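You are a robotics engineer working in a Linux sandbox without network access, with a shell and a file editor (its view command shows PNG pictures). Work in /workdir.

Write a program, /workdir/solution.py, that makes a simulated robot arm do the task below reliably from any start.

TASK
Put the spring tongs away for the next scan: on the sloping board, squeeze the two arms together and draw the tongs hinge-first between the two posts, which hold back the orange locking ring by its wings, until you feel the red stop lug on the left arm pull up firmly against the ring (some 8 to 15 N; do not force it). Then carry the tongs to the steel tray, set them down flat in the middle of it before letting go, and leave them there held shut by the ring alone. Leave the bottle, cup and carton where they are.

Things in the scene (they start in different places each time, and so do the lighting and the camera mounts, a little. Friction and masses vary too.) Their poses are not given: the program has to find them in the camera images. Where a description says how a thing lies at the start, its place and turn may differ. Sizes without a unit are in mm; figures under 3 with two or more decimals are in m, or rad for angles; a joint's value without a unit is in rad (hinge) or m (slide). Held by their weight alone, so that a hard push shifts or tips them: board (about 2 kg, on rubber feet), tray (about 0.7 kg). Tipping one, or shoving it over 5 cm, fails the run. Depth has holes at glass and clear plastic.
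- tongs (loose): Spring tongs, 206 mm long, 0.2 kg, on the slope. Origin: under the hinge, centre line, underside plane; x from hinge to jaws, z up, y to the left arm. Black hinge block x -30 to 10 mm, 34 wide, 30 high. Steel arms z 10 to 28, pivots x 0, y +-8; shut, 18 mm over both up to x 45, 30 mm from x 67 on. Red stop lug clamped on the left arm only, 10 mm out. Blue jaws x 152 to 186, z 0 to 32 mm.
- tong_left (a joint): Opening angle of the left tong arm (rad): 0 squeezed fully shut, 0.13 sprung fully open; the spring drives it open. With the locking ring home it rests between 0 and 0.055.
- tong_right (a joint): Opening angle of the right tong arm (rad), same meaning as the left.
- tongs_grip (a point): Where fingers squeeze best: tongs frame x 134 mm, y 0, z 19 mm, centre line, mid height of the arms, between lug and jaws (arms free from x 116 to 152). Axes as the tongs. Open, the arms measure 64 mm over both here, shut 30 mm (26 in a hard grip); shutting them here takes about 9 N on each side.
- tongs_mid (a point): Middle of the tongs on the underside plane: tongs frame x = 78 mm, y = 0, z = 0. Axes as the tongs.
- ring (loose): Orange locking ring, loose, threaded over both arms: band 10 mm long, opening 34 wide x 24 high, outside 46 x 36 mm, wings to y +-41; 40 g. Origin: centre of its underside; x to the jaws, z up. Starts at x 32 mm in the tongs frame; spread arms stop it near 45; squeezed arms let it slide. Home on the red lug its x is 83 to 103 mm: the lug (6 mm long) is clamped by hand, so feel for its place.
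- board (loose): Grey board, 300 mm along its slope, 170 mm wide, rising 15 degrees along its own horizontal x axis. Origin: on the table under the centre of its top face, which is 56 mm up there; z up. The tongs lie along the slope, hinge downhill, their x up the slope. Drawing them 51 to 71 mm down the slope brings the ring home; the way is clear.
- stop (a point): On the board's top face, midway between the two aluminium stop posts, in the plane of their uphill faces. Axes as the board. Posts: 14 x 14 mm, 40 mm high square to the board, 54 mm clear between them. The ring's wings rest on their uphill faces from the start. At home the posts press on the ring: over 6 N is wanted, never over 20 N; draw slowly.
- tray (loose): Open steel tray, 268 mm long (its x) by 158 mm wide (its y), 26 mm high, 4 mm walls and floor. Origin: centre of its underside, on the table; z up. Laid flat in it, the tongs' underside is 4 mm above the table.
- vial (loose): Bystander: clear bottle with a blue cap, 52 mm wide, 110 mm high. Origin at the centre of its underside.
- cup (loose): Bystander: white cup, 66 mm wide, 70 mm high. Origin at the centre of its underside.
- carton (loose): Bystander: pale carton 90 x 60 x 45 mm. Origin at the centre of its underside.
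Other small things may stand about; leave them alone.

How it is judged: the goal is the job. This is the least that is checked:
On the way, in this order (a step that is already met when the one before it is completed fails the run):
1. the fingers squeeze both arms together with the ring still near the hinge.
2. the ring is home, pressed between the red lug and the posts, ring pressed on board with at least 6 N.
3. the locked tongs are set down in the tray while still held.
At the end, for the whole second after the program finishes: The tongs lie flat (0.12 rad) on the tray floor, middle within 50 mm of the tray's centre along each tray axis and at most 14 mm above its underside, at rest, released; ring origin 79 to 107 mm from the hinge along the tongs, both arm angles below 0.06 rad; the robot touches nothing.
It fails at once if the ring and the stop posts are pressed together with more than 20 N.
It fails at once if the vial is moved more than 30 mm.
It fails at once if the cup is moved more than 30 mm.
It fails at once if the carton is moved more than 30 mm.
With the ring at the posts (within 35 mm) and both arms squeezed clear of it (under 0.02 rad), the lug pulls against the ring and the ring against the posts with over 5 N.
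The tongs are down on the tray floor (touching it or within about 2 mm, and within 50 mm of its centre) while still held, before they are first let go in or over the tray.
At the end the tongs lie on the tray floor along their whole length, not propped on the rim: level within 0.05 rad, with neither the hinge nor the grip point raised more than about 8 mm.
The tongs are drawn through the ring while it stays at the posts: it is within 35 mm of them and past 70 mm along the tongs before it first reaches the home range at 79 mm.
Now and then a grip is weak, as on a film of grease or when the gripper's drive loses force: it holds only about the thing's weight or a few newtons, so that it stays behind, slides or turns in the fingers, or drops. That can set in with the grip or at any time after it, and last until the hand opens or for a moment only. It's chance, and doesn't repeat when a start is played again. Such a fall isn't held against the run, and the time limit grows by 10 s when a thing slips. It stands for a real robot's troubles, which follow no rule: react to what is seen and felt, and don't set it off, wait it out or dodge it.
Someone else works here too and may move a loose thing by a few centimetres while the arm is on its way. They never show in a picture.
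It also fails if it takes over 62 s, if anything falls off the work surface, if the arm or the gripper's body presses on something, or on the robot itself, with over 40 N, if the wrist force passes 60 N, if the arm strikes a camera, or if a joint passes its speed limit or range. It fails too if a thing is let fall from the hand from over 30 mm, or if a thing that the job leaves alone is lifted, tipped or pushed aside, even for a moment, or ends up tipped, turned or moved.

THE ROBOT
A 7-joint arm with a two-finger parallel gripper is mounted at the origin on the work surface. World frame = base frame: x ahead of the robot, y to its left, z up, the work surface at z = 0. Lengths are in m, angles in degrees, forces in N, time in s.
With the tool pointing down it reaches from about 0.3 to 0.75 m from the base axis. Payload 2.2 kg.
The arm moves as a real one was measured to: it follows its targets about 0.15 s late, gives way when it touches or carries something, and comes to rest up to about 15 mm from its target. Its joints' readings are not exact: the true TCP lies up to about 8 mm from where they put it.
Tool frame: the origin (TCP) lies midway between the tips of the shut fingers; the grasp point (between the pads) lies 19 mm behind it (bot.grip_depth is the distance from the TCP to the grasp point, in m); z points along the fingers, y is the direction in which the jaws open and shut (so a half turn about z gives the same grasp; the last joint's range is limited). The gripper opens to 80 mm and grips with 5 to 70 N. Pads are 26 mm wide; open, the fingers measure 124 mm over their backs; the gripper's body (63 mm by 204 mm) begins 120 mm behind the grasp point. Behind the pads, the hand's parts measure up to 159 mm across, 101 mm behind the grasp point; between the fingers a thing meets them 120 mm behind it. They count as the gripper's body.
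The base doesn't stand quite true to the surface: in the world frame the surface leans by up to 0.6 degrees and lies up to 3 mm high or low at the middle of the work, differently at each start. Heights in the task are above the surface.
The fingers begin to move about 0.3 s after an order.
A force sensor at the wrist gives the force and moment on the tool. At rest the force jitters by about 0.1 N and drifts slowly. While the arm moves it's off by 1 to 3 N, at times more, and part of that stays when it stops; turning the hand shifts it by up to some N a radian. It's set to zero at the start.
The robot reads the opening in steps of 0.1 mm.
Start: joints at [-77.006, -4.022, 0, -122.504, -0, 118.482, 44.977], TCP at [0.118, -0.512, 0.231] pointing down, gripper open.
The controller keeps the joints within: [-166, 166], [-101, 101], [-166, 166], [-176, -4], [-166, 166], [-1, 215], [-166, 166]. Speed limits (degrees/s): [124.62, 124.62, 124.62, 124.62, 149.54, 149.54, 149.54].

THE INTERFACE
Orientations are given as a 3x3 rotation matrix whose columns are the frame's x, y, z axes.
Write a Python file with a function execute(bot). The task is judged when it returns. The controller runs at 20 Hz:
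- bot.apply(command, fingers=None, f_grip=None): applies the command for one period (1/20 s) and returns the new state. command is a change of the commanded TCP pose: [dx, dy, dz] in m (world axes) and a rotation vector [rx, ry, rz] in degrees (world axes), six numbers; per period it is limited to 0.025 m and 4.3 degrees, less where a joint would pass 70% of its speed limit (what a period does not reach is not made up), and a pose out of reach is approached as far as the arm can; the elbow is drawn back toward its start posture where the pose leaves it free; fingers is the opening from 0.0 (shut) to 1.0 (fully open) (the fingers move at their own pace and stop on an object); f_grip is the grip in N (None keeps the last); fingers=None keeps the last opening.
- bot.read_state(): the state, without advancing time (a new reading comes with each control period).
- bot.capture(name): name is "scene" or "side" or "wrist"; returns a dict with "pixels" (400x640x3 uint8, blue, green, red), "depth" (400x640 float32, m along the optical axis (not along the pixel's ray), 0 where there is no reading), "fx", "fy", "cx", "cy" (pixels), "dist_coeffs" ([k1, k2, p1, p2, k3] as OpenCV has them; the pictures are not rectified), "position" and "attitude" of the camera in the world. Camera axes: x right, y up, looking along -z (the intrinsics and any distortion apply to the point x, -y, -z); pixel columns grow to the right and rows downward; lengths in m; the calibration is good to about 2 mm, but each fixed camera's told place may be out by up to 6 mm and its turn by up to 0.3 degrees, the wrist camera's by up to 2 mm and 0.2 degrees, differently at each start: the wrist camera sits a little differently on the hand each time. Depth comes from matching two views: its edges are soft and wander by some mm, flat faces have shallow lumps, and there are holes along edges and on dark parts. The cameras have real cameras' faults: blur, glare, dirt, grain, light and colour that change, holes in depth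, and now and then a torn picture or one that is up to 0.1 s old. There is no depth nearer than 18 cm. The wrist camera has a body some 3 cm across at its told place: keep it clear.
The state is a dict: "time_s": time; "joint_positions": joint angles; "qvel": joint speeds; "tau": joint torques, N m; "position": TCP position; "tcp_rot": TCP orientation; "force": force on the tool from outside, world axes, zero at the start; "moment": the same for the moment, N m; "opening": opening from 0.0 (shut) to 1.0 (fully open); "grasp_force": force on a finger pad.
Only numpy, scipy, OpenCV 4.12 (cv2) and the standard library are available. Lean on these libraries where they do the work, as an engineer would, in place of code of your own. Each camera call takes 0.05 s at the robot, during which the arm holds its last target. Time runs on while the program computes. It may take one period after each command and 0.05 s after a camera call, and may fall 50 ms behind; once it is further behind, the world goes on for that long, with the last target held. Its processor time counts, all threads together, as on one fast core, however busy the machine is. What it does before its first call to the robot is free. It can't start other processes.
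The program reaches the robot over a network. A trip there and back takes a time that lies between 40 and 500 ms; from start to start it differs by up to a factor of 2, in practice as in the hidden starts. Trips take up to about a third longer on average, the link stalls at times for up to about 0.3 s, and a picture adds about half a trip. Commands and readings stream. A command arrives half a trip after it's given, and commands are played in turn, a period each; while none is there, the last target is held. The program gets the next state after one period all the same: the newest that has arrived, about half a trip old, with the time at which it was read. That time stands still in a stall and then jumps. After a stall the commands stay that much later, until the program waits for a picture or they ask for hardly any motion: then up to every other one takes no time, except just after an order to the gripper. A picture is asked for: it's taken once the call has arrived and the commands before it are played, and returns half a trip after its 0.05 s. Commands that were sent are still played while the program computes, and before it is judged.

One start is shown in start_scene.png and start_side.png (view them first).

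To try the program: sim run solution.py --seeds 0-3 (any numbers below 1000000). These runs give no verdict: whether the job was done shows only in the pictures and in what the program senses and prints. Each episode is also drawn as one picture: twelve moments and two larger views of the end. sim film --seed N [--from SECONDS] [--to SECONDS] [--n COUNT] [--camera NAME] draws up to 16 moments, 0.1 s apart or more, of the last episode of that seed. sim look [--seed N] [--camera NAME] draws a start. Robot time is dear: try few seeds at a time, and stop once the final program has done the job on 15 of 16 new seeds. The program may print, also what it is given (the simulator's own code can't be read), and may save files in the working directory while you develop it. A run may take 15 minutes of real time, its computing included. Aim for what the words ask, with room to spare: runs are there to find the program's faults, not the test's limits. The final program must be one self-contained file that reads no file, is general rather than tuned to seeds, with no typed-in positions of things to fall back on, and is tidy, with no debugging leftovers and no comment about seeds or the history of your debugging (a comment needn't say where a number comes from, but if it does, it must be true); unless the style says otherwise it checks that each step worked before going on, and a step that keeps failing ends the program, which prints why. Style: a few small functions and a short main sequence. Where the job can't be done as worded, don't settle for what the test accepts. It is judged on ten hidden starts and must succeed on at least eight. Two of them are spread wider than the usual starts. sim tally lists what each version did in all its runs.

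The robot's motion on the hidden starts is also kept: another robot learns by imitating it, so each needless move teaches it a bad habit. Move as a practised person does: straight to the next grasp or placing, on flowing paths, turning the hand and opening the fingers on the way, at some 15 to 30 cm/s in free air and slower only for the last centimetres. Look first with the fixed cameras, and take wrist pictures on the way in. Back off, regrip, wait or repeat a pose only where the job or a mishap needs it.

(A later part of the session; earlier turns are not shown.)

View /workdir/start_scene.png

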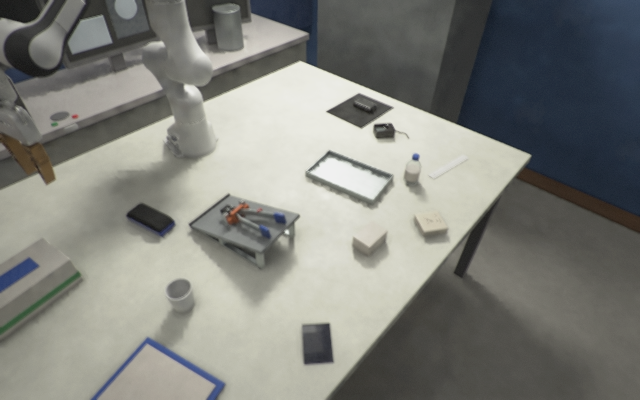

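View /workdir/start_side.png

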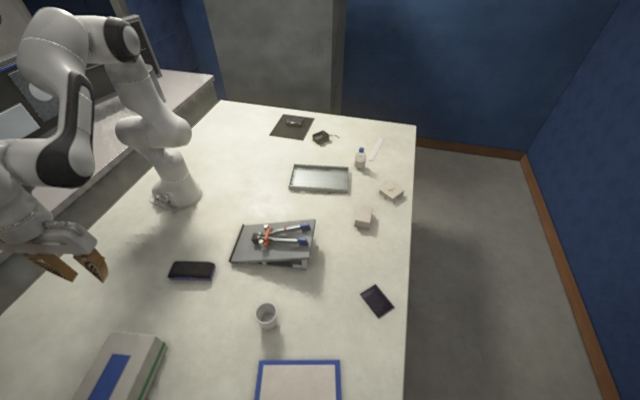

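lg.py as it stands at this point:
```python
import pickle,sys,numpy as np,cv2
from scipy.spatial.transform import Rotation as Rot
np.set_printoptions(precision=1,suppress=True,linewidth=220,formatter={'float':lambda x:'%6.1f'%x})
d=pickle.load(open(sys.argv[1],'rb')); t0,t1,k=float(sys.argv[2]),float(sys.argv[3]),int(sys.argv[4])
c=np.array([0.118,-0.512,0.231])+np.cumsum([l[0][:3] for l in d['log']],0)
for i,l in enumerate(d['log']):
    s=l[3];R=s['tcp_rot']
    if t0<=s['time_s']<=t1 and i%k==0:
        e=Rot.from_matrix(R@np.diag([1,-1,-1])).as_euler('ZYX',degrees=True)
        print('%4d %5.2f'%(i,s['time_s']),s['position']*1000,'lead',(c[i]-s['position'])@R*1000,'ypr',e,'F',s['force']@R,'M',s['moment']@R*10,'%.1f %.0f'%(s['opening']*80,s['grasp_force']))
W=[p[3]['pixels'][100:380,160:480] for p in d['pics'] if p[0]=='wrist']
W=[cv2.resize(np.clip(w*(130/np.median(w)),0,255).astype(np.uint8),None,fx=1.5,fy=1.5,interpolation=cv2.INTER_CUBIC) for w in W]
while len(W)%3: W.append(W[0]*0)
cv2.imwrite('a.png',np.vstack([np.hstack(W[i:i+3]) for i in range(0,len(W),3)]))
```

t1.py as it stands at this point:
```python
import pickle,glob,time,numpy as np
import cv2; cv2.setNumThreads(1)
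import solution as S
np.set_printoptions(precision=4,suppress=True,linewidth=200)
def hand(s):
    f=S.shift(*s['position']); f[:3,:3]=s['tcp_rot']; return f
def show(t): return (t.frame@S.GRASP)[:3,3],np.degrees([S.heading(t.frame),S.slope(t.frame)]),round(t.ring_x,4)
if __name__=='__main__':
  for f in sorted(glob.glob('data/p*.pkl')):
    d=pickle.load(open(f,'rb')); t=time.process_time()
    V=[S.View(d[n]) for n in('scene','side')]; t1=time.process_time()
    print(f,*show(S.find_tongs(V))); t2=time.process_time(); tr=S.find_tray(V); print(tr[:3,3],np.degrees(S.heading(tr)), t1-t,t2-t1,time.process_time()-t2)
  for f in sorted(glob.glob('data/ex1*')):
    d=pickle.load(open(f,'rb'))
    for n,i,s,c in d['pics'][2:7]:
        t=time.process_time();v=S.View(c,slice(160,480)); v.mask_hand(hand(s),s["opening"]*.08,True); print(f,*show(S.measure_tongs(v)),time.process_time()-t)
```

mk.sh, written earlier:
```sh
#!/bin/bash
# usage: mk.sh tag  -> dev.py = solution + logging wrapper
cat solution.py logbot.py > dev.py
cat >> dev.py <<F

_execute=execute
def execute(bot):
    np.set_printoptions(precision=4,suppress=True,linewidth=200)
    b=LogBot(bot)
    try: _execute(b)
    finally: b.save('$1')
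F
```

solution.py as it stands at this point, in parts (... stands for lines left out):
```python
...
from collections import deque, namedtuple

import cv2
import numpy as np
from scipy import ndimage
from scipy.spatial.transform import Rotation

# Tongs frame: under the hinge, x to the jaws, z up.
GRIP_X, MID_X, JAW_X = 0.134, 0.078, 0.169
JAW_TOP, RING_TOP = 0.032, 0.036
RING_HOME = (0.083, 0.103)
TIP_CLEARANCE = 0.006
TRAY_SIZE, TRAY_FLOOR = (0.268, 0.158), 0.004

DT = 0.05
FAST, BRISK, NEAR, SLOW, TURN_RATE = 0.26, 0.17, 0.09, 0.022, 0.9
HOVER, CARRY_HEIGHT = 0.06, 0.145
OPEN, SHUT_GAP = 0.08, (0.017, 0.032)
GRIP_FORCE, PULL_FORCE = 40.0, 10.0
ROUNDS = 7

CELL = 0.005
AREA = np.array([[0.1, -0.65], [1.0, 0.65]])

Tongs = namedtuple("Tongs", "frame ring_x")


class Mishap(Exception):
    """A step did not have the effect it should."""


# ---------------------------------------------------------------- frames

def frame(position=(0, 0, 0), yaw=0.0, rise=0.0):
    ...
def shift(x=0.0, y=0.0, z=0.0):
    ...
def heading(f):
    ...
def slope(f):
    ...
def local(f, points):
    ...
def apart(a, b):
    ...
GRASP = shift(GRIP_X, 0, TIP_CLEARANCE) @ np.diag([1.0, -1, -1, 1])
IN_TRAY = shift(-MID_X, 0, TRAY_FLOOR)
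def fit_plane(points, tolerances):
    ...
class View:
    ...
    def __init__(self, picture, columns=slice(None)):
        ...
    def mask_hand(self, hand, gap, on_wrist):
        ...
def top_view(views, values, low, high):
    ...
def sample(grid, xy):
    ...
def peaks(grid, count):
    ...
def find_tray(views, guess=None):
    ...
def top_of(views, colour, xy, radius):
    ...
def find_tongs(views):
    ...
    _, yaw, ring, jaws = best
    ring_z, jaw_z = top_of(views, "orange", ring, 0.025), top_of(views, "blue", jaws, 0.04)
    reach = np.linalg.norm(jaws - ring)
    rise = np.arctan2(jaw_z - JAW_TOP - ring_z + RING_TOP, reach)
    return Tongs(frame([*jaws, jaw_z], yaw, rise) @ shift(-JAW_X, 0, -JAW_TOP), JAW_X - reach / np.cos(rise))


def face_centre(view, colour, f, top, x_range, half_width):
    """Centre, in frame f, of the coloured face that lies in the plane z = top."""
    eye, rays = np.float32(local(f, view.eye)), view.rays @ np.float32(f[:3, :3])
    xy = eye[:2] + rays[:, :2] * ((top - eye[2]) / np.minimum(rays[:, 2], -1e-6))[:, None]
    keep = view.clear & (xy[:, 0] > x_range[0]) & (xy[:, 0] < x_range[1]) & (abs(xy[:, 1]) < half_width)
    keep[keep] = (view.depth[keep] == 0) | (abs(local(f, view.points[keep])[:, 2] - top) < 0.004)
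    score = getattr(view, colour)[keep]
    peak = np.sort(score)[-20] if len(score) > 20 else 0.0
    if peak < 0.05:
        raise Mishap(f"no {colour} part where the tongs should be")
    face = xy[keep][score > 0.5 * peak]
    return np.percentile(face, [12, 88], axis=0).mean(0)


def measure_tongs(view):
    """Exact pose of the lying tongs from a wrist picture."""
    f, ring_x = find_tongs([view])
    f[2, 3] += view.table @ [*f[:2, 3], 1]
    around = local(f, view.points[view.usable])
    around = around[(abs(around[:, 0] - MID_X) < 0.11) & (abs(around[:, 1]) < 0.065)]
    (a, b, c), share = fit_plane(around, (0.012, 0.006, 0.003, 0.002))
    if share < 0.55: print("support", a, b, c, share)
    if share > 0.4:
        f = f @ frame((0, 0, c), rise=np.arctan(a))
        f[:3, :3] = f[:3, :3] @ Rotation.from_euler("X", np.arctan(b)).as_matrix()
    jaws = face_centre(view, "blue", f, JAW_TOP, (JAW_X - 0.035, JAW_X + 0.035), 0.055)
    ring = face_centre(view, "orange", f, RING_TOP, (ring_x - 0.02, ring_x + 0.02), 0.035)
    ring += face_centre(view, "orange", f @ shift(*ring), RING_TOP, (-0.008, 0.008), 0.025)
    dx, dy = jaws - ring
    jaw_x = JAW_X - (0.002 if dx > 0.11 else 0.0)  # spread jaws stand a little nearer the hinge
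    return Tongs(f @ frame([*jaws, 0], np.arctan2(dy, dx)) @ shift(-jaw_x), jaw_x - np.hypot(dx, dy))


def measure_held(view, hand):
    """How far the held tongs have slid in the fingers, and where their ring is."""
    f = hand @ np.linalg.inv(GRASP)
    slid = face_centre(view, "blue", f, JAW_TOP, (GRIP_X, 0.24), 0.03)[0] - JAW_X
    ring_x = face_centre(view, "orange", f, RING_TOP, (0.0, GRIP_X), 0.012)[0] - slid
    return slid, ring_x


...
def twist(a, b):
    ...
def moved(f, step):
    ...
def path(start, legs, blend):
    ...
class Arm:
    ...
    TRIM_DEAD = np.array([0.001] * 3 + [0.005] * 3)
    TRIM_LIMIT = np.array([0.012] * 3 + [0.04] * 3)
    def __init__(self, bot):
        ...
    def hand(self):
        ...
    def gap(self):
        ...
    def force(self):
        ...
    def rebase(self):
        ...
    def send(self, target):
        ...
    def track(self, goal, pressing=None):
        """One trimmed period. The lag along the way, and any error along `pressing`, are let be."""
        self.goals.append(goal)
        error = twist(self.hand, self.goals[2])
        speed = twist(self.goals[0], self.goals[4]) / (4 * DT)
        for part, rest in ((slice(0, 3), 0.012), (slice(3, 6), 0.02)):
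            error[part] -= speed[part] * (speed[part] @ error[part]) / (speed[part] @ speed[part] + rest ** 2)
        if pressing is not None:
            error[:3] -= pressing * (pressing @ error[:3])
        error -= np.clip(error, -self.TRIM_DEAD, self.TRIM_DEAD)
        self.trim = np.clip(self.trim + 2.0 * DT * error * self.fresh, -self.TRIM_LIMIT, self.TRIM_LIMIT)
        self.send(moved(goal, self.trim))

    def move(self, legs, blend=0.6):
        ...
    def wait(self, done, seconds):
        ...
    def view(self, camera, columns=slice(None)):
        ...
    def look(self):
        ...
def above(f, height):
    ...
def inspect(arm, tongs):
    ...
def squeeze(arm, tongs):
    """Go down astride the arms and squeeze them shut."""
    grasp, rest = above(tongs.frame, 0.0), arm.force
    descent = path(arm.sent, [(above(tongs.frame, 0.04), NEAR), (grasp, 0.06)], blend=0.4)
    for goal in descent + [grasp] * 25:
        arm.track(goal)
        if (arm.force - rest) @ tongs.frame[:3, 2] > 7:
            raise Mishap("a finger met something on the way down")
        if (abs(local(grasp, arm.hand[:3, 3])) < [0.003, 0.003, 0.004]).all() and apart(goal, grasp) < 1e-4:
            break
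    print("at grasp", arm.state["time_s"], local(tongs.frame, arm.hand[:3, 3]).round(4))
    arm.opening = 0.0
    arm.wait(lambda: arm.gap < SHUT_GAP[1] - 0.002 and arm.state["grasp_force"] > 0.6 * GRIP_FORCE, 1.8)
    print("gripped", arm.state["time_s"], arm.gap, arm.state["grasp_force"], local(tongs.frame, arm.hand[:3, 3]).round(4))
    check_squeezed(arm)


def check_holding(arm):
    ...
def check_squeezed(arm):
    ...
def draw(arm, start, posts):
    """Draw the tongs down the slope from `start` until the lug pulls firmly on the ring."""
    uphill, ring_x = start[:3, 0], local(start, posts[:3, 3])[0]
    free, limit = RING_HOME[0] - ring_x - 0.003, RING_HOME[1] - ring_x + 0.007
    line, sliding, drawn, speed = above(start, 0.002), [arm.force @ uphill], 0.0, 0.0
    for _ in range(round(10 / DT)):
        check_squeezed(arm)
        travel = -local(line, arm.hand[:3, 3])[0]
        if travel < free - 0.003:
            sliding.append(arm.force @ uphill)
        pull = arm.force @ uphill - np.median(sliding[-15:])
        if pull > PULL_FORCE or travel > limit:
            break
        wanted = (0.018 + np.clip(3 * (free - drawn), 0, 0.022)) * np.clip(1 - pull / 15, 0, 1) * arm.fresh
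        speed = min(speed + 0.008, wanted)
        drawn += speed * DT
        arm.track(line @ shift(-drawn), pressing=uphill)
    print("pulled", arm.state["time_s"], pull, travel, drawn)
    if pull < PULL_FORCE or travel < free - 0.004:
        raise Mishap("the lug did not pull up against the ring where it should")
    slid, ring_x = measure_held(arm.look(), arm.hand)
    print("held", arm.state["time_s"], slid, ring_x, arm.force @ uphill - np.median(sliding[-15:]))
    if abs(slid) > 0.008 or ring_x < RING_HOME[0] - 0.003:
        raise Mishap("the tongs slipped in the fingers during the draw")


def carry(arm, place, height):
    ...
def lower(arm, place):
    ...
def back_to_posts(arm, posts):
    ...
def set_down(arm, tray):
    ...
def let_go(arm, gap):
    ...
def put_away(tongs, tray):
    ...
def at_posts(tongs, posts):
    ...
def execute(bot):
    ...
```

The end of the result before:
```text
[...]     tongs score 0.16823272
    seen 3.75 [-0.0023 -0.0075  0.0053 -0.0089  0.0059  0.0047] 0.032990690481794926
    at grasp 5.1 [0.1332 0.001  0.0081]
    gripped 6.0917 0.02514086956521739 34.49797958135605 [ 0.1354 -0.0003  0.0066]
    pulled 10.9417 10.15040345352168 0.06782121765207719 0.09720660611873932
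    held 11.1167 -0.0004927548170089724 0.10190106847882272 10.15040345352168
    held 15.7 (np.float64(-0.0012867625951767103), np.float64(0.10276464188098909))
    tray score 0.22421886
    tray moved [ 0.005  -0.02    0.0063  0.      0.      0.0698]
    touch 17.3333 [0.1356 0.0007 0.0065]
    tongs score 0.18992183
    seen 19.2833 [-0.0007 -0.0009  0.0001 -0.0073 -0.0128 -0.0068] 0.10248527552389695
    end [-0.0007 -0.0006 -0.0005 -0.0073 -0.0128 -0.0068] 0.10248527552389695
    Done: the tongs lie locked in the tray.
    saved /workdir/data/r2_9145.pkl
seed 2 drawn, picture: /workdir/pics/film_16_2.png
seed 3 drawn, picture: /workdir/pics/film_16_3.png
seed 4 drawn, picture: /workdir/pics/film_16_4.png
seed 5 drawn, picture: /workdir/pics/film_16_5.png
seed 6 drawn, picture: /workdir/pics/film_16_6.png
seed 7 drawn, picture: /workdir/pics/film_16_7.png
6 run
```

```bash
cd /workdir; python3 lg.py data/r2_4375.pkl 4 14.5 3; cat > held.py <<'E'
import pickle,glob,sys,cv2,numpy as np
rows=[]
for f in sorted(glob.glob('data/r2_*')):
    d=pickle.load(open(f,'rb')); W=[p[3]['pixels'][165:315,255:345] for p in d['pics'] if p[0]=='wrist']
    rows.append(np.vstack([cv2.resize(np.clip(w*(100/np.median(w)),0,255).astype(np.uint8),None,fx=3,fy=3,interpolation=cv2.INTER_CUBIC) for w in W[1:4]])); print(f)
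cv2.imwrite('a.png',np.hstack(rows))
E
python3 held.py
```

View /workdir/a.png

```text
  75  4.31 [ 600.5   91.9  171.8] lead [  15.3   -8.5   36.6] ypr [ -12.3  -12.5    0.2] F [   2.1   -0.1    1.4] M [   0.4   -3.8   -0.4] 80.0 0
  78  4.47 [ 606.4   90.2  166.1] lead [  10.6   -9.0   31.5] ypr [ -11.7  -12.7   -0.2] F [   2.2    0.5   -0.5] M [  -1.2   -3.4   -0.3] 80.0 0
  81  4.62 [ 610.3   94.6  151.0] lead [  11.0   -3.8   16.1] ypr [ -11.2  -12.7   -0.3] F [   2.0   -0.5    0.6] M [   0.2   -4.2   -0.3] 80.0 0
  84  4.74 [ 613.6   95.1  137.6] lead [  11.0   -2.5    2.3] ypr [ -11.1  -12.5   -0.2] F [   2.6   -0.0    0.8] M [  -0.2   -4.2   -0.2] 80.0 0
  87  5.34 [ 620.3   93.9  132.8] lead [   5.5   -2.3   -3.7] ypr [ -11.0  -12.9   -0.7] F [   2.2    0.4    0.2] M [  -0.3   -4.1   -0.2] 80.0 0
  90  5.50 [ 620.5   93.9  132.9] lead [  10.0   -2.0   -1.3] ypr [ -11.0  -12.9   -0.7] F [   2.3    0.1    0.0] M [  -0.2   -4.2   -0.3] 80.0 0
  93  5.64 [ 621.0   93.0  132.8] lead [  19.1   -2.0    4.5] ypr [ -11.0  -13.0   -0.8] F [   2.1   -0.3    0.3] M [  -0.2   -4.3   -0.2] 80.0 0
  96  5.79 [ 623.4   92.1  133.3] lead [  20.2   -2.3   12.7] ypr [ -11.2  -13.4   -0.8] F [   1.7    0.1   -0.0] M [  -0.3   -4.7   -0.2] 80.0 0
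  99  5.96 [ 630.6   89.7  132.1] lead [  13.2   -3.3   18.9] ypr [ -12.1  -14.4   -0.8] F [   2.0    0.3   -0.2] M [  -0.3   -4.3   -0.3] 80.0 0
 102  6.09 [ 635.3   88.6  124.9] lead [  11.2   -3.6   20.0] ypr [ -12.6  -14.8   -0.9] F [   2.3   -0.2    0.4] M [  -0.1   -4.5   -0.3] 80.0 0
 105  6.25 [ 638.6   88.1  113.9] lead [  11.8   -3.4   17.5] ypr [ -12.7  -14.7   -0.8] F [   1.9    0.1   -0.0] M [  -0.1   -4.8   -0.3] 80.0 0
 108  6.41 [ 642.0   87.3  105.0] lead [  11.5   -3.5   13.5] ypr [ -12.7  -14.7   -0.8] F [   2.6    0.1    0.6] M [  -0.2   -4.7   -0.2] 80.0 0
 111  6.56 [ 645.2   86.7   97.1] lead [  11.0   -3.4    5.7] ypr [ -12.7  -14.7   -0.8] F [   2.1   -0.2    0.1] M [  -0.2   -4.8   -0.2] 80.0 0
 114  6.70 [ 647.9   86.5   91.6] lead [  10.0   -2.9   -0.2] ypr [ -12.7  -14.8   -0.9] F [   2.4    0.5    1.2] M [  -0.2   -4.7   -0.2] 80.0 0
 117  6.85 [ 650.1   86.4   90.8] lead [   8.1   -2.5   -1.4] ypr [ -12.6  -14.9   -1.0] F [   2.2   -0.1    0.5] M [  -0.1   -4.6   -0.3] 80.0 0
 120  7.00 [ 651.2   86.1   91.6] lead [   6.8   -2.5   -1.0] ypr [ -12.5  -15.1   -1.2] F [   2.3    0.4    0.5] M [  -0.0   -4.7   -0.2] 80.0 0
 123  7.15 [ 651.3   85.4   91.4] lead [   6.6   -3.2   -1.2] ypr [ -12.5  -15.2   -1.4] F [   2.4    0.4    0.3] M [  -0.1   -4.8   -0.2] 77.9 0
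 126  7.31 [ 651.7   84.9   91.5] lead [   6.1   -3.5   -1.4] ypr [ -12.4  -15.3   -1.6] F [   3.0   -0.2    0.5] M [   0.9   -4.1   -0.2] 63.7 3
 129  7.46 [ 652.3   84.7   91.6] lead [   5.5   -3.7   -1.4] ypr [ -12.3  -15.4   -1.7] F [   2.4   -0.6    0.5] M [   1.3   -4.3    0.1] 48.8 5
 132  7.60 [ 652.6   84.5   91.7] lead [   5.1   -3.8   -1.4] ypr [ -12.4  -15.5   -1.7] F [   2.2   -0.1    0.0] M [   0.2   -4.7    0.0] 34.8 8
 135  7.74 [ 652.7   84.0   91.7] lead [   4.5   -4.3   -3.5] ypr [ -12.6  -15.5   -1.8] F [   0.1    1.4   -4.2] M [  -3.5  -10.8   -0.1] 24.3 40
 138  7.90 [ 652.8   84.0   91.7] lead [   0.9   -4.3   -3.5] ypr [ -12.7  -15.5   -1.8] F [   0.3    1.1   -4.2] M [  -4.1  -11.2   -1.1] 24.3 40
 141  8.05 [ 652.7   84.0   91.8] lead [  -5.2   -4.3   -3.4] ypr [ -12.8  -15.5   -1.8] F [   1.6    1.0   -1.9] M [  -3.5   -7.4   -1.8] 24.3 40
 144  8.20 [ 652.7   84.1   91.7] lead [ -10.9   -4.3   -3.5] ypr [ -12.8  -15.5   -1.9] F [   2.6    1.5   -2.1] M [  -5.1   -4.3   -1.7] 24.3 40
 147  8.35 [ 652.2   84.7   91.5] lead [ -15.6   -3.8   -3.6] ypr [ -12.8  -15.6   -1.8] F [   4.1    1.1   -2.5] M [  -4.0    0.1   -1.3] 24.3 40
 150  8.50 [ 649.0   87.4   90.5] lead [ -16.7   -2.0   -3.6] ypr [ -12.7  -15.8   -1.6] F [   3.8    0.8   -2.8] M [  -2.0    0.7   -0.9] 24.3 40
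 153  8.64 [ 644.3   89.8   89.1] lead [ -16.6   -0.5   -3.5] ypr [ -12.6  -15.7   -1.4] F [   4.7    0.9   -2.4] M [  -1.2    0.4   -0.6] 24.3 40
 156  8.79 [ 639.5   91.2   87.8] lead [ -17.1    0.3   -3.4] ypr [ -12.6  -15.7   -1.2] F [   4.2    0.2   -2.7] M [  -0.7    0.5   -0.4] 24.3 40
 159  8.95 [ 634.6   92.2   86.5] lead [ -17.6    0.7   -3.3] ypr [ -12.5  -15.6   -1.2] F [   4.8   -0.1   -2.9] M [  -0.5    1.1   -0.3] 24.3 40
 162  9.10 [ 629.5   93.2   85.1] lead [ -16.1    1.0   -3.2] ypr [ -12.3  -15.6   -1.2] F [   4.9   -0.1   -3.3] M [  -0.1    1.5   -0.1] 24.3 40
 165  9.25 [ 624.1   94.1   83.7] lead [ -13.2    1.0   -3.1] ypr [ -12.1  -15.5   -1.2] F [   4.4    0.0   -2.5] M [   0.2    1.2   -0.1] 24.3 40
 168  9.41 [ 619.5   94.4   82.5] lead [ -11.1    0.7   -3.1] ypr [ -12.0  -15.4   -1.2] F [   3.9   -0.6   -2.6] M [   0.5    0.9   -0.1] 24.3 40
 171  9.55 [ 616.9   94.5   81.8] lead [ -11.1    0.3   -3.1] ypr [ -12.0  -15.4   -1.2] F [   4.6   -0.2   -2.7] M [   0.4    1.2   -0.1] 24.3 40
 174  9.71 [ 614.4   94.6   81.1] lead [ -11.3   -0.1   -3.1] ypr [ -12.0  -15.4   -1.2] F [   4.6    0.3   -2.7] M [  -0.2    1.6   -0.4] 24.3 40
 177  9.86 [ 611.9   94.9   80.5] lead [ -11.3   -0.3   -3.0] ypr [ -12.1  -15.4   -1.2] F [   4.5    0.5   -2.7] M [  -0.7    1.7   -0.5] 24.3 40
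 180 10.01 [ 609.2   95.5   79.7] lead [ -11.1   -0.4   -3.0] ypr [ -12.2  -15.3   -1.2] F [   4.3    0.3   -2.5] M [  -0.9    1.7   -0.5] 24.3 40
 183 10.15 [ 606.7   96.0   79.0] lead [ -11.2   -0.4   -3.0] ypr [ -12.3  -15.3   -1.2] F [   3.9    0.5   -2.8] M [  -1.1    1.8   -0.7] 24.3 40
 186 10.28 [ 604.4   96.6   78.4] lead [ -11.5   -0.3   -3.0] ypr [ -12.3  -15.3   -1.2] F [   4.1    0.6   -2.7] M [  -1.2    1.8   -0.6] 24.3 40
 189 10.45 [ 601.5   97.4   77.6] lead [ -11.1   -0.2   -3.0] ypr [ -12.4  -15.3   -1.1] F [   3.8    0.4   -2.6] M [  -1.2    1.9   -0.6] 24.3 40
 192 10.61 [ 598.8   98.1   76.9] lead [ -10.9   -0.0   -3.0] ypr [ -12.5  -15.2   -1.1] F [   4.1   -0.0   -2.8] M [  -1.1    2.0   -0.5] 24.3 40
 195 10.76 [ 596.2   98.8   76.2] lead [ -10.8    0.1   -2.9] ypr [ -12.5  -15.2   -1.0] F [   4.0    0.4   -2.4] M [  -1.1    2.1   -0.6] 24.3 40
 198 10.90 [ 593.8   99.5   75.5] lead [ -10.9    0.3   -2.9] ypr [ -12.6  -15.2   -1.0] F [   3.7   -0.0   -2.9] M [  -1.1    2.2   -0.5] 24.3 40
 201 11.05 [ 593.5   99.6   75.4] lead [ -13.2    0.3   -3.0] ypr [ -12.6  -15.4   -0.8] F [   6.5    0.0   -1.9] M [  -2.0    8.5   -0.8] 24.3 40
 204 11.18 [ 593.5   99.7   75.4] lead [ -15.4    0.4   -3.0] ypr [ -12.7  -15.6   -0.7] F [   8.3    0.5   -1.1] M [  -3.0   12.4   -1.1] 24.3 40
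 207 11.35 [ 593.4   99.8   75.4] lead [ -17.3    0.5   -3.1] ypr [ -12.7  -15.8   -0.5] F [   9.6    0.7   -0.2] M [  -3.7   16.9   -1.3] 24.3 40
 210 11.48 [ 593.3   99.8   75.4] lead [ -19.0    0.6   -3.1] ypr [ -12.7  -15.9   -0.4] F [  11.0    0.4    0.0] M [  -4.5   20.0   -1.3] 24.3 40
 213 11.66 [ 593.3   99.9   75.4] lead [ -20.4    0.7   -3.2] ypr [ -12.8  -16.0   -0.4] F [  12.3    0.6    0.6] M [  -5.1   23.6   -1.3] 24.3 40
 216 11.81 [ 593.2   99.9   75.4] lead [ -21.5    0.7   -3.2] ypr [ -12.8  -16.0   -0.4] F [  13.3    0.9    0.7] M [  -5.6   26.0   -0.9] 24.3 40
 219 11.93 [ 593.2   99.9   75.3] lead [ -22.6    0.8   -3.2] ypr [ -12.8  -16.0   -0.4] F [  13.5    1.3    0.6] M [  -6.1   27.1   -0.8] 24.3 40
 222 12.09 [ 593.2   99.9   75.3] lead [ -23.6    0.9   -3.2] ypr [ -12.8  -16.0   -0.4] F [  14.0    1.3    1.2] M [  -6.6   28.6   -0.8] 24.3 40
 225 12.26 [ 593.1   99.9   75.3] lead [ -24.5    0.9   -3.3] ypr [ -12.8  -16.0   -0.4] F [  14.5    1.2    1.6] M [  -7.1   29.8   -0.6] 24.3 40
 228 12.72 [ 593.1   99.9   75.3] lead [ -24.7    0.9   -3.3] ypr [ -12.8  -16.0   -0.4] F [  14.7    1.8    1.7] M [  -8.1   31.0   -0.3] 24.3 40
 231 12.88 [ 593.1   99.9   75.3] lead [ -22.2    0.7   -3.3] ypr [ -12.8  -16.0   -0.4] F [  15.0    1.8    1.8] M [  -7.9   31.0   -0.3] 24.3 40
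 234 13.02 [ 593.1   99.9   75.3] lead [ -13.0   -0.3   -4.2] ypr [ -12.8  -16.0   -0.5] F [  14.5    1.3    1.7] M [  -7.2   30.5   -0.3] 24.3 40
 237 13.18 [ 593.2   99.8   75.4] lead [  -1.4   -1.6   -8.9] ypr [ -12.8  -16.1   -0.5] F [  12.7    0.6    2.3] M [  -3.8   24.6    0.1] 24.3 40
 240 13.30 [ 593.6   99.8   75.8] lead [   4.2   -2.1  -18.7] ypr [ -12.9  -16.1   -0.4] F [   6.4    1.0    2.4] M [  -6.2    6.2   -1.1] 24.3 40
 243 13.47 [ 593.4   99.4   78.1] lead [   4.5   -2.8  -30.7] ypr [ -13.9  -14.8   -0.1] F [   0.6    0.4    3.8] M [  -0.8   -5.4   -0.2] 24.3 40
 246 13.61 [ 594.9   98.8   88.9] lead [   1.2   -1.3  -37.9] ypr [ -14.4  -11.6   -0.1] F [   0.9   -0.7    4.1] M [   0.0   -3.2   -0.2] 24.3 40
 249 13.77 [ 594.5   96.5  108.5] lead [   1.8    7.6  -33.0] ypr [ -14.5   -6.9   -0.2] F [   1.3    0.7    2.8] M [  -0.7   -0.6   -0.1] 24.3 40
 252 13.91 [ 592.8   95.4  124.4] lead [  12.5   31.2  -23.4] ypr [ -14.5   -3.7   -0.3] F [   2.2   -0.7    2.8] M [   0.4    0.3   -0.2] 24.3 40
 255 14.07 [ 594.7   85.9  137.8] lead [  23.0   56.3  -10.6] ypr [ -14.4   -2.1   -0.4] F [   2.4   -2.2    2.5] M [   1.7    0.7    0.0] 24.3 40
 258 14.21 [ 599.3   60.2  143.7] lead [  28.3   67.9   -4.5] ypr [ -14.3   -1.7   -0.5] F [   2.1   -1.3    1.9] M [   1.8    1.3   -0.1] 24.3 40
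 261 14.37 [ 604.3   16.9  145.6] lead [  29.1   62.5   -2.5] ypr [ -14.2   -1.8   -0.7] F [   2.3    0.4    2.2] M [  -0.7    1.6   -0.1] 24.3 40
data/r2_4375.pkl
data/r2_5852.pkl
data/r2_8601.pkl
data/r2_9094.pkl
data/r2_9145.pkl
data/r2_9900.pkl
```

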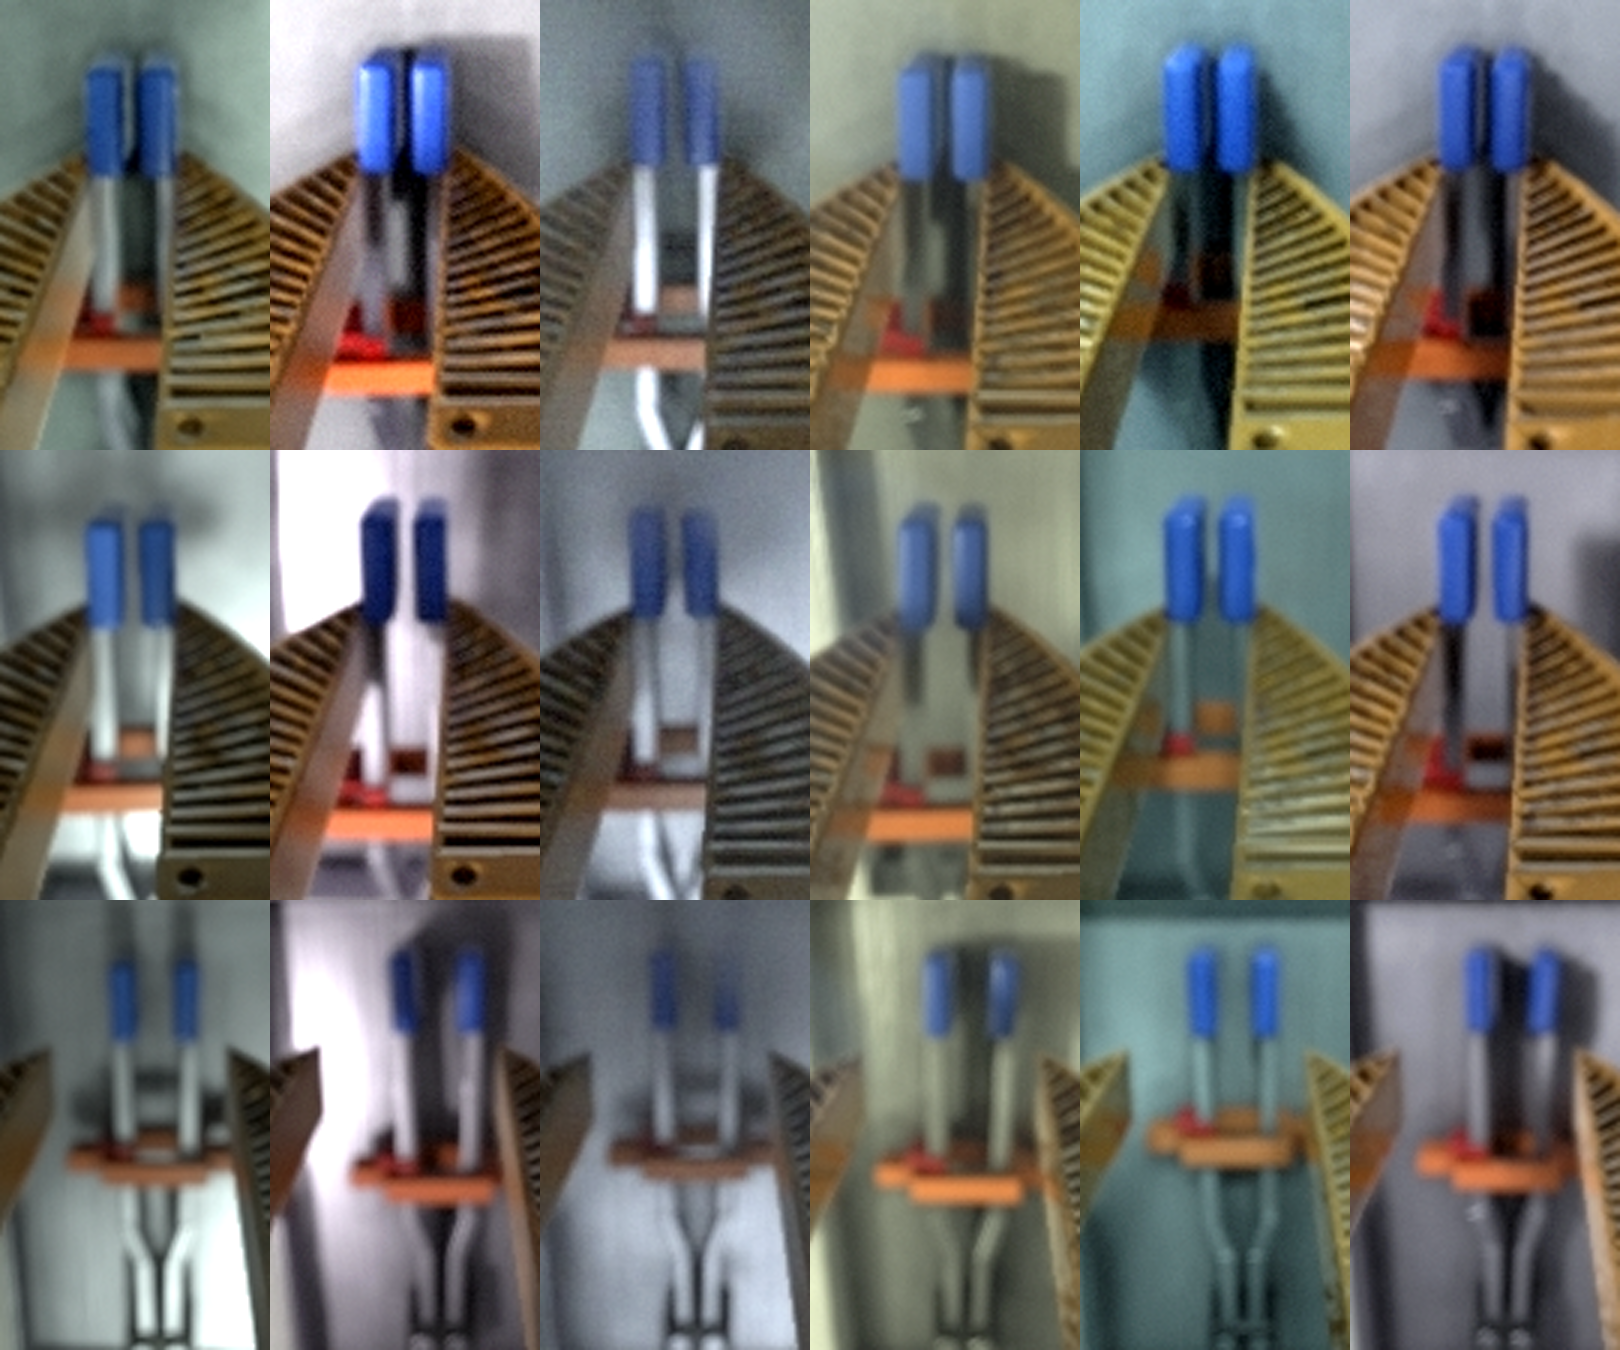

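```bash
cd /workdir; python3 - <<'E'
s=open('solution.py').read()
a=s.index('def face_centre'); b=s.index('def measure_tongs')
s=s[:a]+'''def face_centre(view, part, f, x_range, half_width):
    """Centre, in frame f, of a part's top face; x goes by the edge that faces away from the camera."""
    eye, rays = np.float32(local(f, view.eye)), view.rays @ np.float32(f[:3, :3])
    x, y = eye[:2, None] + rays.T[:2] * (part.top - eye[2]) / np.minimum(rays[:, 2], -1e-6)
    keep = view.clear & (x > x_range[0]) & (x < x_range[1]) & (abs(y) < half_width)
    keep[keep] = (view.depth[keep] == 0) | (abs(local(f, view.points[keep])[:, 2] - part.top) < 0.005)
    score = getattr(view, part.colour)[keep]
    peak = np.sort(score)[-20] if len(score) > 20 else 0.0
    if peak < 0.04:
        raise Mishap(f"no {part.colour} part is where the tongs should be")
    x, y = x[keep][score > 0.5 * peak], y[keep][score > 0.5 * peak]
    return np.array([np.percentile(x, 10) + 0.4 * part.length, np.percentile(y, [12, 88]).mean()])


'''+s[b:]
s=s.replace('face_centre(view, "blue", f, JAW_TOP,','face_centre(view, JAWS, f,').replace('face_centre(view, "orange", f, RING_TOP,','face_centre(view, RING, f,').replace('face_centre(view, "orange", f @ shift(*ring), RING_TOP,','face_centre(view, RING, f @ shift(*ring),')
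s=s.replace('JAW_TOP, RING_TOP = 0.032, 0.036\n','JAWS, RING = Part("blue", 0.032, 0.034), Part("orange", 0.036, 0.010)\n').replace("JAW_TOP","JAWS.top").replace("RING_TOP","RING.top")
s=s.replace('''Tongs = namedtuple("Tongs", "frame ring_x")

''','').replace('''# Tongs frame:''','''Tongs = namedtuple("Tongs", "frame ring_x")
Part = namedtuple("Part", "colour top length")

# Tongs frame:''')
s=s.replace("self.send(moved(goal, self.trim))","self.send(moved(goal, self.trim + 0.4 * np.clip(error, -self.TRIM_LIMIT, self.TRIM_LIMIT)))").replace("2.0 * DT * error","1.8 * DT * error")
s=s.replace('''    arm.wait(lambda: arm.gap < SHUT_GAP[1] - 0.002 and arm.state["grasp_force"] > 0.6 * GRIP_FORCE, 1.8)
''','''    for _ in range(round(1.8 / DT)):
        arm.track(grasp)
        if arm.gap < SHUT_GAP[1] - 0.002 and arm.state["grasp_force"] > 0.6 * GRIP_FORCE:
            break
''')
s=s.replace('''    line, sliding, drawn, speed = above(start, 0.002), [arm.force @ uphill], 0.0, 0.0
''','''    line = above(start, local(start, arm.hand[:3, 3])[2] - TIP_CLEARANCE + 0.003)  # just off the board
    sliding, drawn, speed = [arm.force @ uphill], 0.0, 0.0
''').replace("np.clip(3 * (free - drawn), 0, 0.022)","np.clip(3 * (free + 0.008 - drawn), 0, 0.022)")
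s=s.replace("GRIP_X, MID_X, JAW_X = 0.134","GRIP_X, MID_X, JAW_X = 0.133")
open('solution.py','w').write(s)
E
cat > t3.py <<'E'
from t1 import *
import sys,io,contextlib
for f in sorted(glob.glob(sys.argv[1])):
    d=pickle.load(open(f,'rb')); W=[p for p in d['pics'] if p[0]=='wrist']; out=[]
    for k,(n,i,s,c) in enumerate(W):
        v=S.View(c,slice(160,480)); v.mask_hand(hand(s),s['opening']*.08,True)
        with contextlib.redirect_stdout(io.StringIO()):
          try:
            if s['opening']<0.45: out.append('held %.1f %.1f'%tuple(np.array(S.measure_held(v,hand(s)))*1000))
            else: out.append('lie %.1f'%(S.measure_tongs(v).ring_x*1000))
          except S.Mishap as e: out.append(str(e))
    print(f,' | '.join(out))
E
python3 t3.py 'data/r[12]_*'; ./mk.sh r3; sim run dev.py --seeds 8-15 | grep -v -e score -e drawn
```

```text
data/r1_0994.pkl lie 29.8 | held -4.4 90.2 | held -5.9 87.1 | lie 88.9
data/r1_9126.pkl lie 28.6 | held -1.7 86.2 | held 0.5 82.8 | lie 86.5
data/r2_4375.pkl lie 29.4 | held -3.0 92.0 | held -4.2 95.2 | lie 93.1
data/r2_5852.pkl lie 30.3 | held -2.6 82.6 | held -3.0 85.0 | lie 81.7
data/r2_8601.pkl lie 30.7 | held 0.2 88.9 | held -0.8 93.2 | lie 92.3
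data/r2_9094.pkl lie 30.1 | held -4.4 84.5 | held -5.0 86.5 | lie 84.9
data/r2_9145.pkl lie 29.2 | held -1.6 101.8 | held -2.0 102.7 | lie 100.4
data/r2_9900.pkl lie 30.5 | held -1.7 87.4 | held -1.8 90.7 | lie 87.2
seed 8: ran (23.0 s, 0.1 s of it while the program computed)
  peaks (forces smoothed over 0.04 s; joint_speed as a share of its limit): {'wrist_N': 12.22, 'joint_speed': 0.44}; upsets: ['tray was moved 16 mm at 15.9 s']
  printed:
    seen 5.1917 [-0.0031  0.0026  0.0111 -0.0082 -0.0541  0.0586] 0.029735984635361923
    at grasp 6.4333 [ 0.13   -0.0015  0.0094]
    gripped 7.4917 0.024450186335403728 40.24102352729528 [ 0.1342 -0.0028  0.0069]
    pulled 12.7917 10.017366668980362 0.06451248023111626 0.09800257066144355
    held 13.1667 -0.0024600925445556754 0.09611979895830156 10.017366668980362
    held 17.15 (np.float64(-0.0028366448879242057), np.float64(0.0958607720732689))
    tray moved [0.005  0.005  0.0042 0.     0.     0.0349]
    touch 18.9 [0.1333 0.001  0.0062]
    seen 21.65 [-0.0035  0.0008 -0.0011 -0.0205  0.0069 -0.0097] 0.09473864021682898
    end [-0.0035  0.0012 -0.0008 -0.0205  0.0069 -0.0097] 0.09473864021682898
    Done: the tongs lie locked in the tray.
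    saved /workdir/data/r3_7612.pkl
seed 9: ran (19.09 s, 0.09 s of it while the program computed)
  peaks (forces smoothed over 0.04 s; joint_speed as a share of its limit): {'wrist_N': 12.16, 'joint_speed': 0.34}; upsets: ['tray was moved 22 mm at 12.6 s']
  printed:
    seen 3.5917 [ 0.0008 -0.0108  0.0075 -0.0193 -0.015   0.0619] 0.029435768487153263
    at grasp 4.8917 [0.132  0.0005 0.0095]
    gripped 5.875 0.025831552795031052 30.286201698345394 [ 0.1336 -0.0012  0.0066]
    pulled 9.6917 10.070659193660843 0.06335077623597667 0.08793269540170351
    held 9.8667 -0.002587273955345165 0.09831811511516572 10.070659193660843
    held 13.9667 (np.float64(-0.0013184996843338126), np.float64(0.09663206362724305))
    tray moved [-0.005  -0.025   0.0016  0.      0.      0.    ]
    touch 15.775 [ 0.1333 -0.0008  0.0064]
    seen 17.7583 [-0.0014 -0.0052 -0.0004 -0.019  -0.0043 -0.0579] 0.09594461117201944
    end [-0.0021 -0.0022 -0.0004 -0.019  -0.0043 -0.0579] 0.09594461117201944
    Done: the tongs lie locked in the tray.
    saved /workdir/data/r3_5731.pkl
seed 10: ran (21.43 s, 0.09 s of it while the program computed)
  peaks (forces smoothed over 0.04 s; joint_speed as a share of its limit): {'wrist_N': 12.16, 'joint_speed': 0.42}
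  printed:
    seen 5.0917 [ 0.0042 -0.0124  0.0098 -0.0172 -0.0136  0.0951] 0.02919285121281892
    at grasp 6.6 [ 0.1303 -0.0008  0.0092]
    gripped 7.75 0.024450186335403728 40.19605928013789 [ 0.1355 -0.0015  0.0067]
    pulled 12.6417 10.030363426239393 0.06697610069741428 0.09901633165561131
    held 13.15 -0.003513098001480114 0.10032460862398149 10.030363426239393
    held 16.25 (np.float64(-0.0038678201436996573), np.float64(0.10142894113063813))
    tray moved [ 0.     -0.01    0.0031  0.      0.      0.0349]
    touch 18.05 [0.1339 0.0005 0.0054]
    seen 20.0667 [-0.0048 -0.0009 -0.0014 -0.0093  0.0093 -0.0014] 0.1007179232122323
    end [-0.0048 -0.0009 -0.0007 -0.0093  0.0093 -0.0014] 0.1007179232122323
    Done: the tongs lie locked in the tray.
    saved /workdir/data/r3_0626.pkl
seed 11: ran (20.35 s, 0.1 s of it while the program computed)
  peaks (forces smoothed over 0.04 s; joint_speed as a share of its limit): {'wrist_N': 12.16, 'joint_speed': 0.42}
  printed:
    seen 5.2583 [ 0.0081 -0.0028  0.0047 -0.0313 -0.045   0.022 ] 0.029539509690999305
    at grasp 6.6083 [ 0.131  -0.0026  0.0096]
    gripped 7.6083 0.024588322981366456 40.703671101910004 [ 0.137  -0.0012  0.0073]
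    pulled 11.0083 10.124238639476829 0.05940960739300272 0.0810890158286414
    held 11.175 -0.0044284614324569815 0.09351444268226625 10.124238639476829
    held 15.3 (np.float64(-0.0037412496805191153), np.float64(0.09363529109954835))
    tray moved [ 0.     -0.005  -0.0019  0.      0.      0.0698]
    touch 17.0667 [0.133  0.0013 0.0071]
    seen 19.0167 [-0.0046  0.0016 -0.0004 -0.0173  0.0006 -0.0115] 0.09301358847721036
    end [-0.0045  0.0021 -0.0006 -0.0173  0.0006 -0.0115] 0.09301358847721036
    Done: the tongs lie locked in the tray.
    saved /workdir/data/r3_4570.pkl
seed 12: ran (18.38 s, 0.08 s of it while the program computed)
  peaks (forces smoothed over 0.04 s; joint_speed as a share of its limit): {'wrist_N': 11.77, 'joint_speed': 0.46}
  printed:
    seen 3.925 [-0.0013 -0.0028  0.0111 -0.0211 -0.0125 -0.0237] 0.029759394677515677
    at grasp 5.175 [ 0.1305 -0.0003  0.0096]
    gripped 6.175 0.025831552795031052 28.333641319186427 [ 0.1332 -0.0014  0.0073]
    pulled 9.825 10.024560770478164 0.05323282393058905 0.0800429156039286
    held 10.0583 -0.0016619416475296134 0.08849619352817537 10.024560770478164
    held 13.3667 (np.float64(-0.0009742232561111563), np.float64(0.08751305216550828))
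    tray moved [ 0.005  -0.01    0.0027  0.      0.      0.0698]
    touch 15.025 [ 0.1337 -0.0002  0.0076]
    seen 17.0417 [-0.0001 -0.0026  0.0005 -0.0155 -0.0111 -0.027 ] 0.08350736048511602
    end [ 0.0002 -0.0012 -0.0003 -0.0155 -0.0111 -0.027 ] 0.08350736048511602
    Done: the tongs lie locked in the tray.
    saved /workdir/data/r3_2955.pkl
seed 13: ran (19.28 s, 0.09 s of it while the program computed)
  peaks (forces smoothed over 0.04 s; joint_speed as a share of its limit): {'wrist_N': 12.38, 'joint_speed': 0.42}; upsets: ['tray was moved 32 mm at 12.2 s']
  printed:
    seen 3.3917 [ 0.0051 -0.0094  0.0087 -0.018  -0.0063  0.0236] 0.030406072446988786
    at grasp 4.725 [0.1318 0.0009 0.0091]
    gripped 5.7333 0.024450186335403728 40.19084665167611 [ 0.1338 -0.0007  0.0069]
    pulled 9.6833 10.06562895620652 0.05853794881231014 0.08519449509506888
    held 9.95 -0.002569869399070751 0.09390542680025102 10.06562895620652
    held 14.1 (np.float64(-0.001992792129516613), np.float64(0.09284964972734452))
    tray moved [-0.01   -0.04    0.0044  0.      0.     -0.0349]
    touch 16.0417 [ 0.1314 -0.0017  0.0063]
    seen 17.9583 [-0.0039 -0.0041 -0.0006 -0.0151 -0.0013 -0.029 ] 0.09047033947541967
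    end [-0.0034 -0.0026 -0.0009 -0.0151 -0.0013 -0.029 ] 0.09047033947541967
    Done: the tongs lie locked in the tray.
    saved /workdir/data/r3_0511.pkl
seed 14: ran (20.71 s, 0.11 s of it while the program computed)
  peaks (forces smoothed over 0.04 s; joint_speed as a share of its limit): {'wrist_N': 12.42, 'joint_speed': 0.43}
  printed:
    seen 4.5333 [ 0.005  -0.0146  0.0091 -0.0188 -0.0324  0.0403] 0.02933345108156324
    at grasp 5.9333 [ 0.1315 -0.0002  0.0093]
    gripped 6.9833 0.025831552795031052 30.597688956186175 [ 0.1343 -0.0022  0.0061]
    pulled 10.9833 10.038840173602054 0.054525370704452326 0.08750389181268575
    held 11.275 -0.00350584113597871 0.08808998787403108 10.038840173602054
    held 14.55 (np.float64(-0.003674954414367687), np.float64(0.09033633047342302))
    tray moved [ 0.01   -0.02    0.0008  0.      0.     -0.    ]
    touch 16.6583 [0.1332 0.0007 0.0058]
    seen 19.3417 [-0.0042 -0.0011 -0.0003 -0.0143 -0.0089 -0.0255] 0.08716023979598445
    end [-0.0043  0.0002 -0.0006 -0.0143 -0.0089 -0.0255] 0.08716023979598445
    Done: the tongs lie locked in the tray.
    saved /workdir/data/r3_5354.pkl
seed 15: ran (20.51 s, 0.1 s of it while the program computed)
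  peaks (forces smoothed over 0.04 s; joint_speed as a share of its limit): {'wrist_N': 12.67, 'joint_speed': 0.4}
  printed:
    seen 4.7917 [ 0.0048 -0.007   0.0098 -0.0105 -0.0196 -0.041 ] 0.029296975843284695
    at grasp 6.1417 [ 0.1324 -0.001   0.0084]
    gripped 7.2 0.024450186335403728 40.02417070325464 [ 0.1354 -0.0025  0.006 ]
    pulled 11.7 10.091637930273581 0.06768644393570676 0.09347067655965495
    held 12.125 -0.002592548966407787 0.10049936944246293 10.091637930273581
    held 15.45 (np.float64(-0.0031954201459884757), np.float64(0.10177698010206224))
    tray moved [ 0.     -0.01    0.0001  0.      0.      0.0349]
    touch 17.2 [0.1335 0.0014 0.0052]
    seen 19.1667 [-0.0034  0.0025 -0.0008 -0.0066  0.0043 -0.002 ] 0.10029622564163335
    end [-0.0035  0.0025 -0.0006 -0.0066  0.0043 -0.002 ] 0.10029622564163335
    Done: the tongs lie locked in the tray.
    saved /workdir/data/r3_8609.pkl
8 run
```

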